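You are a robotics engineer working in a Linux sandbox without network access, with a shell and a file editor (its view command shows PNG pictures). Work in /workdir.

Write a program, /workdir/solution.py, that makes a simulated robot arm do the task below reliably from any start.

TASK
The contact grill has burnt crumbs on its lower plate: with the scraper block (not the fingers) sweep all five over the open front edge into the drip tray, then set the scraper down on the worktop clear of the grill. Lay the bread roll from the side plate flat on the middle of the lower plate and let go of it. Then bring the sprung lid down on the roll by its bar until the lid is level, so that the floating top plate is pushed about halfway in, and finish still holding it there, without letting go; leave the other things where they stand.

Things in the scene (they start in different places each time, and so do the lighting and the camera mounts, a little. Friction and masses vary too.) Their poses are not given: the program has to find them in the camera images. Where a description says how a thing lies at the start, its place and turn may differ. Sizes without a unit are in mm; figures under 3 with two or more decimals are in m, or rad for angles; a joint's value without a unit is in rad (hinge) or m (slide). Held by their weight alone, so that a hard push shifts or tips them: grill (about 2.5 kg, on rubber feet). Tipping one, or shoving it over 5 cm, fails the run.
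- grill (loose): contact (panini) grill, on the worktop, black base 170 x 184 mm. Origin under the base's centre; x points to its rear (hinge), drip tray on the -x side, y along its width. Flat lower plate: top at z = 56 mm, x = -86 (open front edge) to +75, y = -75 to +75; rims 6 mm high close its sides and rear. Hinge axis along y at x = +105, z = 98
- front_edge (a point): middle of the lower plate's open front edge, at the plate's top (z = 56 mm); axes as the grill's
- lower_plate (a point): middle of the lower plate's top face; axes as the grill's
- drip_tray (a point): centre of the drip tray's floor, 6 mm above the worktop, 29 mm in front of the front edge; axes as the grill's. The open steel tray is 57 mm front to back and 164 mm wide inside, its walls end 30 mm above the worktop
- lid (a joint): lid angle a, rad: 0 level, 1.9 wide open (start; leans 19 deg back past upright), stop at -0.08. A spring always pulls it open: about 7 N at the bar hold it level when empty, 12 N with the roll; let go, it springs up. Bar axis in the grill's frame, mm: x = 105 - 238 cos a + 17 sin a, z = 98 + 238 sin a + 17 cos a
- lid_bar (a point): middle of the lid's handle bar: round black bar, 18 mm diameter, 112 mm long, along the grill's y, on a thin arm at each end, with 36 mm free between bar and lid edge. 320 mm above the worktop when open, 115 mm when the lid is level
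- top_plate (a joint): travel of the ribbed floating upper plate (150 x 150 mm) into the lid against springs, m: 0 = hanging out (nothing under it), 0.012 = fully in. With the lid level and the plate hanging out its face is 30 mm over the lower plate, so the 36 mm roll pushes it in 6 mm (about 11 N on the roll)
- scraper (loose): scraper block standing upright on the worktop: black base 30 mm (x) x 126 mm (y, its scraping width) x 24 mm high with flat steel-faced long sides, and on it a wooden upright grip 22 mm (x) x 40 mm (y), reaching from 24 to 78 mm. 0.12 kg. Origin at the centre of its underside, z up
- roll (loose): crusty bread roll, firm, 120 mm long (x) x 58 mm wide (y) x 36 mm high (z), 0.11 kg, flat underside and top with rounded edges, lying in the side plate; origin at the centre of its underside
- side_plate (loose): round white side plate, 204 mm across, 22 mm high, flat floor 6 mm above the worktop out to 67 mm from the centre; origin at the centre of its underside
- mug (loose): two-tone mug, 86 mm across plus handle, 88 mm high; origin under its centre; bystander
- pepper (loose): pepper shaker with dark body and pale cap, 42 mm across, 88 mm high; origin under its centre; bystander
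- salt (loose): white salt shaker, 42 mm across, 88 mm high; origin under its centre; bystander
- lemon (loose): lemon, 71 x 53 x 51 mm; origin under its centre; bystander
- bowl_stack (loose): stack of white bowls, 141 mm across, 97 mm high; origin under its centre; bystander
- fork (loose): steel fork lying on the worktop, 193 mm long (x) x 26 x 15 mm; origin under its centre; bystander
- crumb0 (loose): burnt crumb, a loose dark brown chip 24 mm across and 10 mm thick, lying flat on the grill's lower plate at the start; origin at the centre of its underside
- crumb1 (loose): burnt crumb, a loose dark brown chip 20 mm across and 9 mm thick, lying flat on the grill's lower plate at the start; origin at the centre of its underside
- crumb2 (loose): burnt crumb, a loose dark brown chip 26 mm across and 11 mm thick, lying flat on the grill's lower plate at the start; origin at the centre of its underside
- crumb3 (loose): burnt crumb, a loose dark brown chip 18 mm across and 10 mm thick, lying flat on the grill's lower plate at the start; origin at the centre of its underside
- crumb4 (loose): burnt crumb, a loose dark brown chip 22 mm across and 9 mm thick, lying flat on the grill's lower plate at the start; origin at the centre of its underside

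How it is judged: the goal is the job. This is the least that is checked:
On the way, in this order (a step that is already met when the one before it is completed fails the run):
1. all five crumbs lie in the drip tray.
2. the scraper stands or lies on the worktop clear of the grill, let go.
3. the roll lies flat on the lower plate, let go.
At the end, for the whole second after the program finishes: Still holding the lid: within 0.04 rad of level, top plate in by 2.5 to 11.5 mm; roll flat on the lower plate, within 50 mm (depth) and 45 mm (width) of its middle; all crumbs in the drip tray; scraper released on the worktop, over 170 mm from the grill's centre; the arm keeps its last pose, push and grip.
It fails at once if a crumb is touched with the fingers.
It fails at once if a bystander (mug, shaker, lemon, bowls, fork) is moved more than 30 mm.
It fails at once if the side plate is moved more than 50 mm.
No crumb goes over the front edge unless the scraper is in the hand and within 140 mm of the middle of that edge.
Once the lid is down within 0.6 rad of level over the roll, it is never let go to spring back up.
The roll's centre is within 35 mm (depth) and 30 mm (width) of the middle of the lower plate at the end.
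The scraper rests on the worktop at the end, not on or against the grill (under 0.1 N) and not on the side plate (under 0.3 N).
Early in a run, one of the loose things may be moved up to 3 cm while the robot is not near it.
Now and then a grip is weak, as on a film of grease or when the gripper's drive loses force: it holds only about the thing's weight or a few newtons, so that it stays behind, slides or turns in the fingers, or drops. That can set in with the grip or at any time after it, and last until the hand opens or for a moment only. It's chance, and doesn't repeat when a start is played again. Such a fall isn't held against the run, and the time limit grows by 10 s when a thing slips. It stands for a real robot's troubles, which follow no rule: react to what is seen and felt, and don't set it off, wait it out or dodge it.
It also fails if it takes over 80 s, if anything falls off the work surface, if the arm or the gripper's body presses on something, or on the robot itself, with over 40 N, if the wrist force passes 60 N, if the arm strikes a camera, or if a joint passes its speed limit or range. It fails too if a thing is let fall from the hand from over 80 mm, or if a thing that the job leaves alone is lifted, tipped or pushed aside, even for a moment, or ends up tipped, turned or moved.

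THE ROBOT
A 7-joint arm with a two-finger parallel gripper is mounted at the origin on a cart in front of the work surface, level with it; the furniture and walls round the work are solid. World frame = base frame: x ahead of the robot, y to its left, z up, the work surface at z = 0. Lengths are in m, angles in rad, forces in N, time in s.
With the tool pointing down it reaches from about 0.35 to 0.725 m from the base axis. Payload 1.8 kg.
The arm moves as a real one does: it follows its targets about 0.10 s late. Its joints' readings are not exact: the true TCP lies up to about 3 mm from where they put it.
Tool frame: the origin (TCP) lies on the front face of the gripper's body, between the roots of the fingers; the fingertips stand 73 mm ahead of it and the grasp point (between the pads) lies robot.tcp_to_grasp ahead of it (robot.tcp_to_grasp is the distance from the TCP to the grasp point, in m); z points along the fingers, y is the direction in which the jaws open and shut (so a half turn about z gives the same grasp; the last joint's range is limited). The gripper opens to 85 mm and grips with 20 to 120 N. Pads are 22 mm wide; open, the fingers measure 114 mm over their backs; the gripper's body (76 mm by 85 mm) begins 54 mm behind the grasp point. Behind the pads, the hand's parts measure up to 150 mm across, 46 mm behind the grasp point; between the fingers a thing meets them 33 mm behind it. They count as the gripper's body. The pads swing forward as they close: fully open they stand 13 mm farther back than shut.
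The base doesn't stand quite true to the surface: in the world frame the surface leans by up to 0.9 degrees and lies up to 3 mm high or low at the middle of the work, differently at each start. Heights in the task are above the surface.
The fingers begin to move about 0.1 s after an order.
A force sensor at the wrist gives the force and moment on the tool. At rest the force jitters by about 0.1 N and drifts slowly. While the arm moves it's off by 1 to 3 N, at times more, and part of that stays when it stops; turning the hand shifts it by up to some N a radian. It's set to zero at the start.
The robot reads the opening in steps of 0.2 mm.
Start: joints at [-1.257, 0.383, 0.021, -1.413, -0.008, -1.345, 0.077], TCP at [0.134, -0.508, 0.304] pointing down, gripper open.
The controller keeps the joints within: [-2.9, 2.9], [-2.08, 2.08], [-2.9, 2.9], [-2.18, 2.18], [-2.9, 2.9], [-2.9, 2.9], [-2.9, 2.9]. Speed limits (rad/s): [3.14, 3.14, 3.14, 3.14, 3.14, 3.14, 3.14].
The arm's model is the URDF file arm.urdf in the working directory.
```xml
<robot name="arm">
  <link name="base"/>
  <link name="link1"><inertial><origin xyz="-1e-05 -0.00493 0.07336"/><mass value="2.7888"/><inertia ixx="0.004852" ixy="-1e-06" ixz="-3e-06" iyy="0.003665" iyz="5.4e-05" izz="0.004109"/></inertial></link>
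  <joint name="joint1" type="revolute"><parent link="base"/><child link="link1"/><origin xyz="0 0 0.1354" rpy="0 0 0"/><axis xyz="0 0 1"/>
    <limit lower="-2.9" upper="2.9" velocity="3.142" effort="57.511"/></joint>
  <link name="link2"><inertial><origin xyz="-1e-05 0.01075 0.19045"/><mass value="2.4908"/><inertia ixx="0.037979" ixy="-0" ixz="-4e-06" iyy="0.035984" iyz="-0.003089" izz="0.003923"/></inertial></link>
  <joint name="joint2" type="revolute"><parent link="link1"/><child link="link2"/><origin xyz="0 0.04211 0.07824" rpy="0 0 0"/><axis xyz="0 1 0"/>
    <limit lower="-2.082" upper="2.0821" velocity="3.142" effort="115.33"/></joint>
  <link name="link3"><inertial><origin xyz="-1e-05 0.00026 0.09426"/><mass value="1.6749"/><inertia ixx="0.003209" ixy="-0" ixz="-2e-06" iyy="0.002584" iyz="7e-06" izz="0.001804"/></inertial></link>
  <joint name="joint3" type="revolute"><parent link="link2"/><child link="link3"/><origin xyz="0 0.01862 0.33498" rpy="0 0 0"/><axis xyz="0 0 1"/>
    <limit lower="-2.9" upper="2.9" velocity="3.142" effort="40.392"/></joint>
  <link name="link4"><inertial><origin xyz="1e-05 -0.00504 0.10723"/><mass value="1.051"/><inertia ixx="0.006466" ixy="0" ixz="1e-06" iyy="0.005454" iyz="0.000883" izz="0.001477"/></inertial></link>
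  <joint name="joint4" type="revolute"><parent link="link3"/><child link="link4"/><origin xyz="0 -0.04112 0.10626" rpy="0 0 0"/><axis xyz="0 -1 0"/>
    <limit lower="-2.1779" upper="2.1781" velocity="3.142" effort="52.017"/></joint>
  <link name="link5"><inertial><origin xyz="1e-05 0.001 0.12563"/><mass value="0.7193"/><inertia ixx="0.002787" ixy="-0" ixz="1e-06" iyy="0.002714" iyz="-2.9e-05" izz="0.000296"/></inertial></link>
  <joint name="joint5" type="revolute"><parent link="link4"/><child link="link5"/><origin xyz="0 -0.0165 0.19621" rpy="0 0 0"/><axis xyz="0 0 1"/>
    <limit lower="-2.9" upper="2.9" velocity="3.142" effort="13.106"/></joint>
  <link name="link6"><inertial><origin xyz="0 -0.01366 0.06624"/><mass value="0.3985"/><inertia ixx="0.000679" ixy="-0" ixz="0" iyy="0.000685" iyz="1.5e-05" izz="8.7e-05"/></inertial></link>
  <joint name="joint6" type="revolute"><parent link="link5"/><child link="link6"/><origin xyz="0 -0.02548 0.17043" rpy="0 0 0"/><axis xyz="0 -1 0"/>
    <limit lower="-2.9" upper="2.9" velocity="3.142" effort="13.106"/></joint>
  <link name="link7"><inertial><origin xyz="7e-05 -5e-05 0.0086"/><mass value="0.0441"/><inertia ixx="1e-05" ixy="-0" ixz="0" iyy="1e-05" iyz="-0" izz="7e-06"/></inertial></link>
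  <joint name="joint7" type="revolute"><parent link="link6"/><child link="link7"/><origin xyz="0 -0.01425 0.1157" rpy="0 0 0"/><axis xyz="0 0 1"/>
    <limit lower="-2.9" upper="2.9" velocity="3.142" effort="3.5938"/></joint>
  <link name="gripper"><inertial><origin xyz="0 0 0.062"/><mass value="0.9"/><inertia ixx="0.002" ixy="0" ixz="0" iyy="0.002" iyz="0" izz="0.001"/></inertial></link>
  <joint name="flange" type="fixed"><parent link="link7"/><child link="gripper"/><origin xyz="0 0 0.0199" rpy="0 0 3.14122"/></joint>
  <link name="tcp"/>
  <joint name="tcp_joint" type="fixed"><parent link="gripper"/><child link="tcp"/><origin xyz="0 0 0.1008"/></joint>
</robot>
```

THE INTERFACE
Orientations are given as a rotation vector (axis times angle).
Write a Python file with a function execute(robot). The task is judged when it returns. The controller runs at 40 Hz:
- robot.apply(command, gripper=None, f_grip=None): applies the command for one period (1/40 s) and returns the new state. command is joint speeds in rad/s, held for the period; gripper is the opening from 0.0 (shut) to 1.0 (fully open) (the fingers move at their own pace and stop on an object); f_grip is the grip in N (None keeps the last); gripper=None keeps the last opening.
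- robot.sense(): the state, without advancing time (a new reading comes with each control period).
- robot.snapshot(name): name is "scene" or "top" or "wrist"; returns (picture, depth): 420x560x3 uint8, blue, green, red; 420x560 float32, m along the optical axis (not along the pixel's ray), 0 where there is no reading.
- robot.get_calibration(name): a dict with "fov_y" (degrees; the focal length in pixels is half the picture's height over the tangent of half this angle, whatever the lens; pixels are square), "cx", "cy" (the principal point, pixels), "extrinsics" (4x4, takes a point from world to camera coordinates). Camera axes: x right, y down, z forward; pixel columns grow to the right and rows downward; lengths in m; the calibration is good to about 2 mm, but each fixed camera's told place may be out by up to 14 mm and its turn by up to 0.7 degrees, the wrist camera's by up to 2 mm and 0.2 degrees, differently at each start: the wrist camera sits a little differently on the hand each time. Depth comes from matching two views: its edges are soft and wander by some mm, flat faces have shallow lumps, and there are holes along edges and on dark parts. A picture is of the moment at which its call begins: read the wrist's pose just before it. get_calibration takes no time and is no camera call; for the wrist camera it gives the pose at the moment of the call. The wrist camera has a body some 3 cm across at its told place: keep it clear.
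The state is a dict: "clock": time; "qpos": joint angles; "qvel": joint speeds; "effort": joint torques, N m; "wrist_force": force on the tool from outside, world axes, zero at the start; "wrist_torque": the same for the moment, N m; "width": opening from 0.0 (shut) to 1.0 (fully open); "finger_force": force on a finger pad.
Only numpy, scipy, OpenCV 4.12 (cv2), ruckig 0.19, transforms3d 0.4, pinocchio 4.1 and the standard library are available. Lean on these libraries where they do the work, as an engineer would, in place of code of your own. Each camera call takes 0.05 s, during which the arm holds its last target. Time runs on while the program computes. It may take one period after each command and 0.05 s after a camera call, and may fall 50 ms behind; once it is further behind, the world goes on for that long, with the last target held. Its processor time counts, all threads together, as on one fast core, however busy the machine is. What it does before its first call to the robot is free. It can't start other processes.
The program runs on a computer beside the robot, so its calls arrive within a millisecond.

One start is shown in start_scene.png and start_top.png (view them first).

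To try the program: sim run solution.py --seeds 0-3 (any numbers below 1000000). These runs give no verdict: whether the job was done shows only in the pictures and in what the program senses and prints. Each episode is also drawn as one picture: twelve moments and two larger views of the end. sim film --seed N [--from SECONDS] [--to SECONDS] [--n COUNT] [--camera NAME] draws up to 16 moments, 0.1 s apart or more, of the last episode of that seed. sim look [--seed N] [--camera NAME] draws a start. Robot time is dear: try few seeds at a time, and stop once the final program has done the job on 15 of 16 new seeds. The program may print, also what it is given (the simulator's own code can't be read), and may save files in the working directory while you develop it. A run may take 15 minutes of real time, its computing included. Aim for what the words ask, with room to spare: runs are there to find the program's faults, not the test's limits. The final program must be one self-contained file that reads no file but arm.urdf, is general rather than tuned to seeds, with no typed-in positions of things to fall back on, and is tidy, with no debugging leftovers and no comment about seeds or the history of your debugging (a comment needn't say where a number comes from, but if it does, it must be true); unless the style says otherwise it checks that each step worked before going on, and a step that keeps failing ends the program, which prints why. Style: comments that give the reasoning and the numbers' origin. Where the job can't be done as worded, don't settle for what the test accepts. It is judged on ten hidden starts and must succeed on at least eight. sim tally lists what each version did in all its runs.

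View /workdir/start_scene.png

View /workdir/start_top.png

```bash
cd /workdir; ls -la; sim --help; sim run --help; sim look --help; sim film --help; nproc; python3 --version
```

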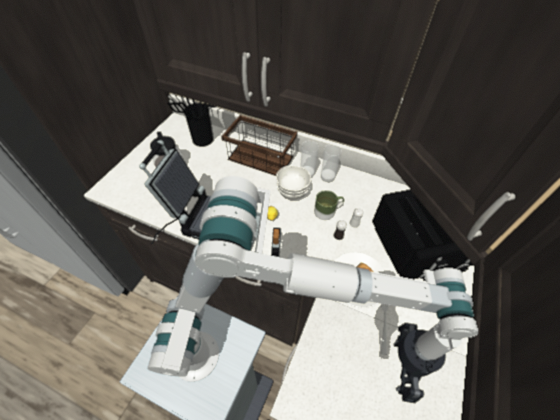

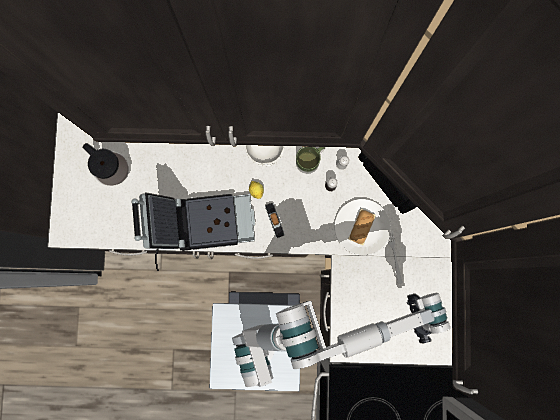

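```text
total 704
drwxr-xr-x  3 agent agent   4096 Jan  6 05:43 .
drwxr-xr-x 23 root  root    4096 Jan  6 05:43 ..
-rw-r--r--  1 agent agent   3451 Jan  1  1970 arm.urdf
drwxr-xr-x  2 agent agent   4096 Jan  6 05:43 pics
-rw-r--r--  1 agent agent 324122 Jan  1  1970 start_scene.png
-rw-r--r--  1 agent agent 373920 Jan  1  1970 start_top.png
usage: sim [-h] {run,look,film,tally} ...

positional arguments:
  {run,look,film,tally}

options:
  -h, --help            show this help message and exit
usage: sim run [-h] [--seeds SEEDS] [--film] program

positional arguments:
  program

options:
  -h, --help     show this help message and exit
  --seeds SEEDS
  --film
usage: sim look [-h] [--seed SEED] [--camera CAMERA]

options:
  -h, --help       show this help message and exit
  --seed SEED
  --camera CAMERA
usage: sim film [-h] [--seed SEED] [--from START] [--to STOP] [--n N]
                [--camera CAMERA]

options:
  -h, --help       show this help message and exit
  --seed SEED
  --from START
  --to STOP
  --n N
  --camera CAMERA
4
Python 3.13.15
```

```bash
cd /workdir; for s in 0 1 2 3 4 5 6 7; do sim look --seed $s --camera top; done; sim look --seed 0 --camera wrist;  sim look --seed 1; ls pics; sim tally
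```

```text
picture: /workdir/pics/look_1.png
picture: /workdir/pics/look_2.png
picture: /workdir/pics/look_3.png
picture: /workdir/pics/look_4.png
picture: /workdir/pics/look_5.png
picture: /workdir/pics/look_6.png
picture: /workdir/pics/look_7.png
picture: /workdir/pics/look_8.png
picture: /workdir/pics/look_9.png
picture: /workdir/pics/look_10.png
look_1.png
look_10.png
look_2.png
look_3.png
look_4.png
look_5.png
look_6.png
look_7.png
look_8.png
look_9.png
no runs yet
```

```bash
cd /workdir; python3 -c "
import cv2,numpy as np
ims=[cv2.imread(f'pics/look_{i}.png') for i in range(1,11)]
print([i.shape for i in ims])
ims=[cv2.resize(i,(560,420)) for i in ims]
cv2.imwrite('/tmp/m.png',np.vstack([np.hstack(ims[k*3:k*3+3]) for k in range(3)]))
"
```

View /tmp/m.png

```text
[(420, 560, 3), (420, 560, 3), (420, 560, 3), (420, 560, 3), (420, 560, 3), (420, 560, 3), (420, 560, 3), (420, 560, 3), (420, 560, 3), (420, 560, 3)]
```

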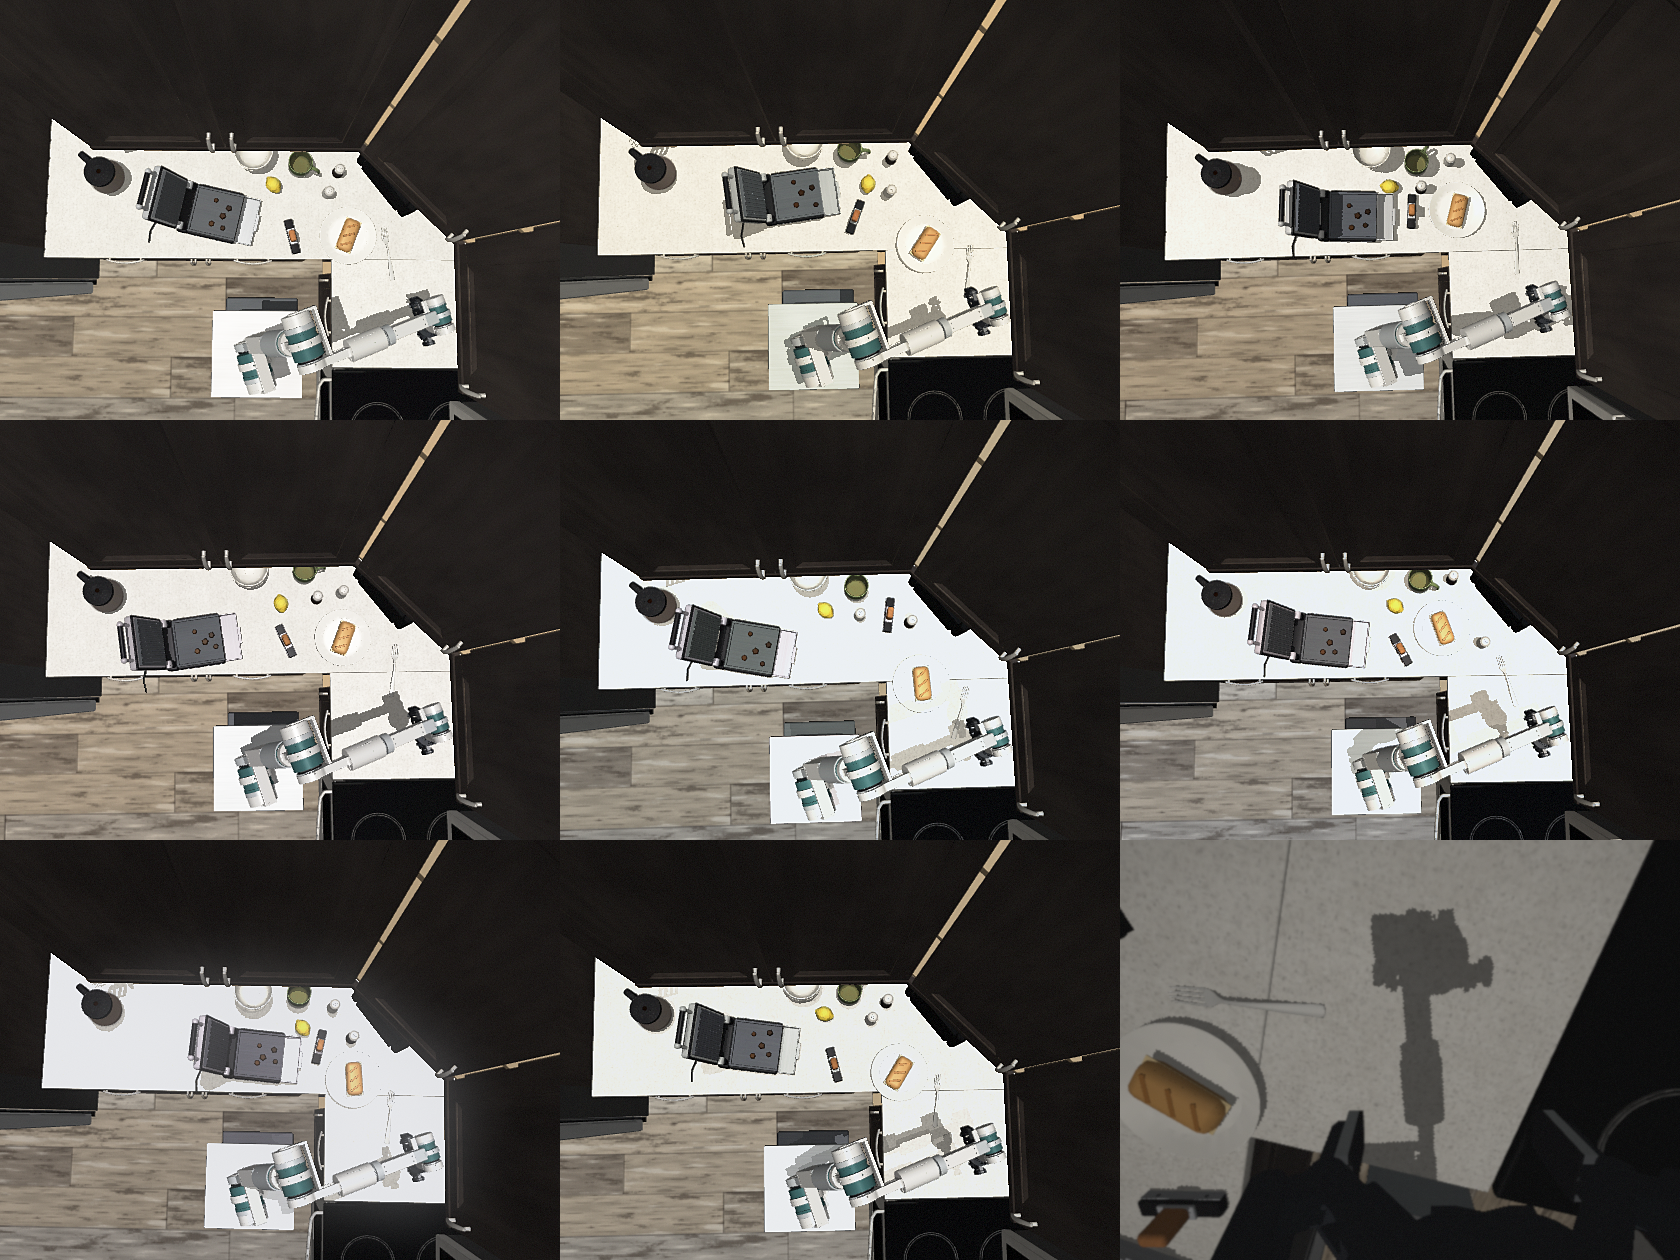

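```bash
cd /workdir; mkdir -p dev; cat > dev/probe.py <<'E'
import numpy as np, pickle, time
def execute(robot):
    d={'s':robot.sense(),'g':robot.tcp_to_grasp}
    for n in ('scene','top','wrist'):
        d[n]=(robot.get_calibration(n),)+tuple(robot.snapshot(n))
        c=d[n][0]; print(n,c['fov_y'],c['cx'],c['cy'], list(c)); print(np.linalg.inv(c['extrinsics']).round(4))
    print(d['s'],d['g'], [a for a in dir(robot) if a[0]!='_'])
    pickle.dump(d,open('dev/probe_%d.pkl'%int(d['top'][1].sum()%100000),'wb'))
E
sim run dev/probe.py --seeds 4; ls dev
```

```text
seed 4: ran (1.45 s)
  peaks (forces smoothed over 0.04 s; joint_speed as a share of its limit): {'wrist_N': 0.09, 'joint_speed': 0.0}
  printed:
    scene 66.16367077073225 278.25139778876803 207.72660143270463 ['fov_y', 'cx', 'cy', 'extrinsics']
    [[ 0.3842 -0.747   0.5425 -0.1089]
     [-0.9233 -0.3115  0.2248 -0.3141]
     [ 0.0011 -0.5873 -0.8094  1.0601]
     [ 0.      0.      0.      1.    ]]
    top 41.213193463667345 273.406844761392 212.5948129898874 ['fov_y', 'cx', 'cy', 'extrinsics']
    [[-0.038  -0.9936  0.1063  0.2859]
     [-0.9993  0.0373 -0.0085 -0.0589]
     [ 0.0044 -0.1066 -0.9943  2.0063]
     [ 0.      0.      0.      1.    ]]
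    wrist 71.39548274523116 279.22727604018985 211.652507285766 ['fov_y', 'cx', 'cy', 'extrinsics']
    [[-0.9665 -0.2468 -0.0704  0.1804]
     [-0.2564  0.9153  0.3107 -0.5784]
     [-0.0122  0.3183 -0.9479  0.3712]
     [ 0.      0.      0.      1.    ]]
    {'clock': 0.0, 'qpos': array([-1.25928738,  0.38332925,  0.02560289, -1.41723655,  0.0035511 ,
           -1.34312108,  0.07662228]), 'qvel': array([ 0.00015039, -0.00101034, -0.00018978,  0.00021839,  0.01327141,
           -0.00081029, -0.00014334]), 'effort': array([ 1.03019085e-01, -2.22732435e+01, -7.27368410e-01,  7.33700913e+00,
           -3.49580482e-01, -1.51463823e-02, -4.26688588e-03]), 'wrist_force': array([0., 0., 0.]), 'wrist_torque': array([ 0.00753718, -0.00541352,  0.00809407]), 'finger_force': 0.0, 'width': 1.0007142857142857} 0.0539 ['Unreachable', 'apply', 'get_calibration', 'sense', 'snapshot', 'tcp_to_grasp']
1 run
probe.py
probe_13056.pkl
```

```bash
cd /workdir; cat > dev/v1.py <<'E'
import numpy as np, pickle, cv2, pinocchio as pin,glob
d=pickle.load(open(glob.glob('dev/probe_*.pkl')[0],'rb'))
def cloud(c,dep):
    f=210/np.tan(np.radians(c['fov_y'])/2); v,u=np.mgrid[:420,:560]
    P=np.stack([(u-c['cx'])/f*dep,(v-c['cy'])/f*dep,dep],-1); T=np.linalg.inv(c['extrinsics'])
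    return P@T[:3,:3].T+T[:3,3]
rows=[];allp=[]
for n in('scene','top','wrist'):
    c,im,dep=d[n]; P=cloud(c,dep); allp.append(P[dep>0])
    a=cv2.applyColorMap(np.clip((P[...,2]+.02)/.14*255,0,255).astype('uint8'),cv2.COLORMAP_TURBO);a[dep==0]=0
    b=cv2.applyColorMap(np.clip((P[...,2])/1*255,0,255).astype('uint8'),cv2.COLORMAP_TURBO);b[dep==0]=0
    rows.append(np.hstack([im,a,b]))
cv2.imwrite('/tmp/m.png',np.vstack(rows))
m=pin.buildModelFromUrdf('arm.urdf');dd=m.createData();pin.framesForwardKinematics(m,dd,d['s']['qpos'])
T=dd.oMf[m.getFrameId('tcp')].homogeneous;print(T.round(3));print((np.linalg.inv(T)@np.linalg.inv(d['wrist'][0]['extrinsics'])).round(4))
for i in range(1,8):print(dd.oMi[i].translation.round(3))
P=allp[0]
im=np.zeros((800,1600,3),'uint8')
Q=P[P[:,2]>-.02];Q=Q[np.argsort(Q[:,2])]
col=cv2.applyColorMap(np.clip(Q[:,2]*255,0,255).astype('uint8')[:,None],cv2.COLORMAP_TURBO)[:,0]
u=np.clip((400-Q[:,1]*400).astype(int),0,799);v=np.clip((500-Q[:,0]*400).astype(int),0,799);im[v,u]=col
k=np.abs(Q[:,1]-.1)<.35
u=np.clip((900+Q[k,0]*400).astype(int),0,1599);v=np.clip((700-Q[k,2]*400).astype(int),0,799);im[v,u]=col[k]
for g in range(-10,13):
    cv2.line(im,(0,500-g*40),(800,500-g*40),(60,60,60) if g else (255,255,255));cv2.line(im,(400-g*40,0),(400-g*40,800),(60,60,60)if g else (255,255,255))
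    if g>=0: cv2.line(im,(900,700-g*40),(1500,700-g*40),(60,60,60));cv2.line(im,(900+g*40,0),(900+g*40,800),(60,60,60))
cv2.imwrite('/tmp/m2.png',im)
E
python3 dev/v1.py
```

View /tmp/m.png

View /tmp/m2.png

```text
[[ 0.255 -0.967  0.012  0.137]
 [-0.967 -0.255  0.006 -0.506]
 [-0.003 -0.013 -1.     0.302]
 [ 0.     0.     0.     1.   ]]
[[ 1.100e-03 -9.489e-01 -3.155e-01  8.090e-02]
 [ 1.000e+00  9.000e-04  1.000e-03 -2.390e-02]
 [-6.000e-04 -3.155e-01  9.489e-01 -6.920e-02]
 [ 0.000e+00  0.000e+00  0.000e+00  1.000e+00]]
[0.    0.    0.135]
[0.04  0.013 0.214]
[ 0.096 -0.101  0.524]
[ 0.07  -0.152  0.622]
[ 0.117 -0.338  0.578]
[ 0.148 -0.503  0.539]
[ 0.136 -0.507  0.423]
```

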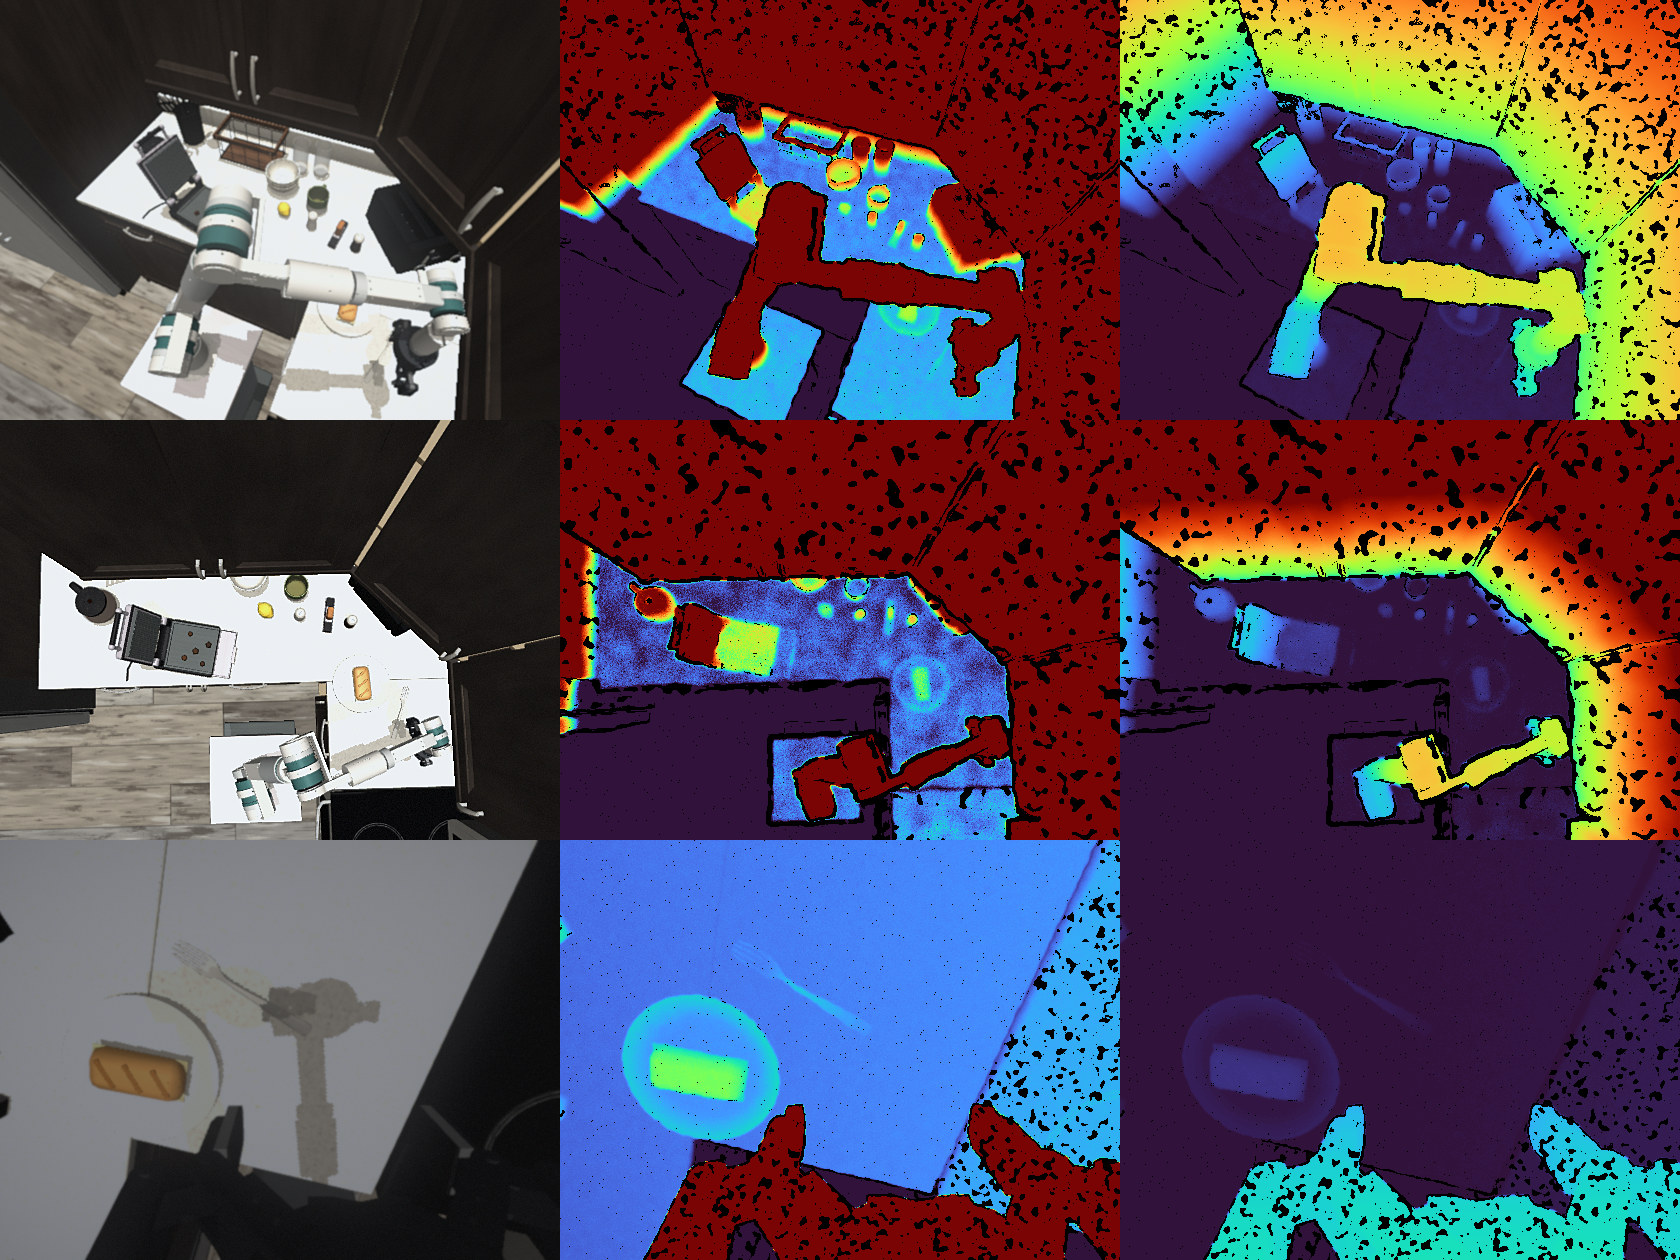

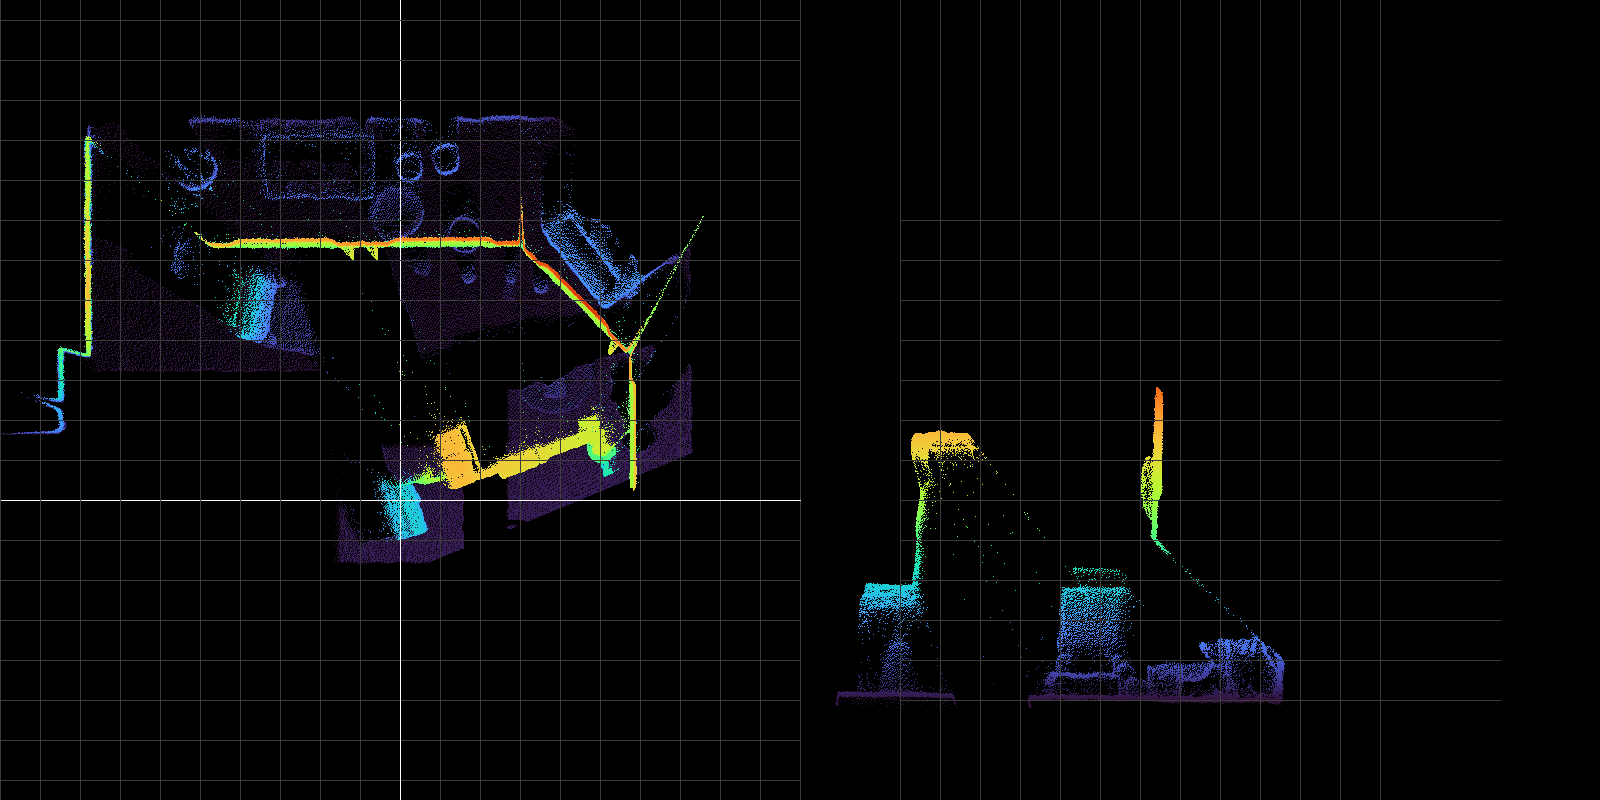

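```bash
cd /workdir; for s in $(seq 8 47); do sim look --seed $s --camera top >/dev/null; done; python3 -c "
import cv2,numpy as np
ims=[cv2.putText(cv2.imread(f'pics/look_{i}.png')[120:320,60:460].copy(),str(i-3),(5,190),0,.7,(0,0,255),2) for i in range(11,51)]
cv2.imwrite('/tmp/m.png',np.vstack([np.hstack(ims[k*5:k*5+5]) for k in range(8)]))
"
```

View /tmp/m.png

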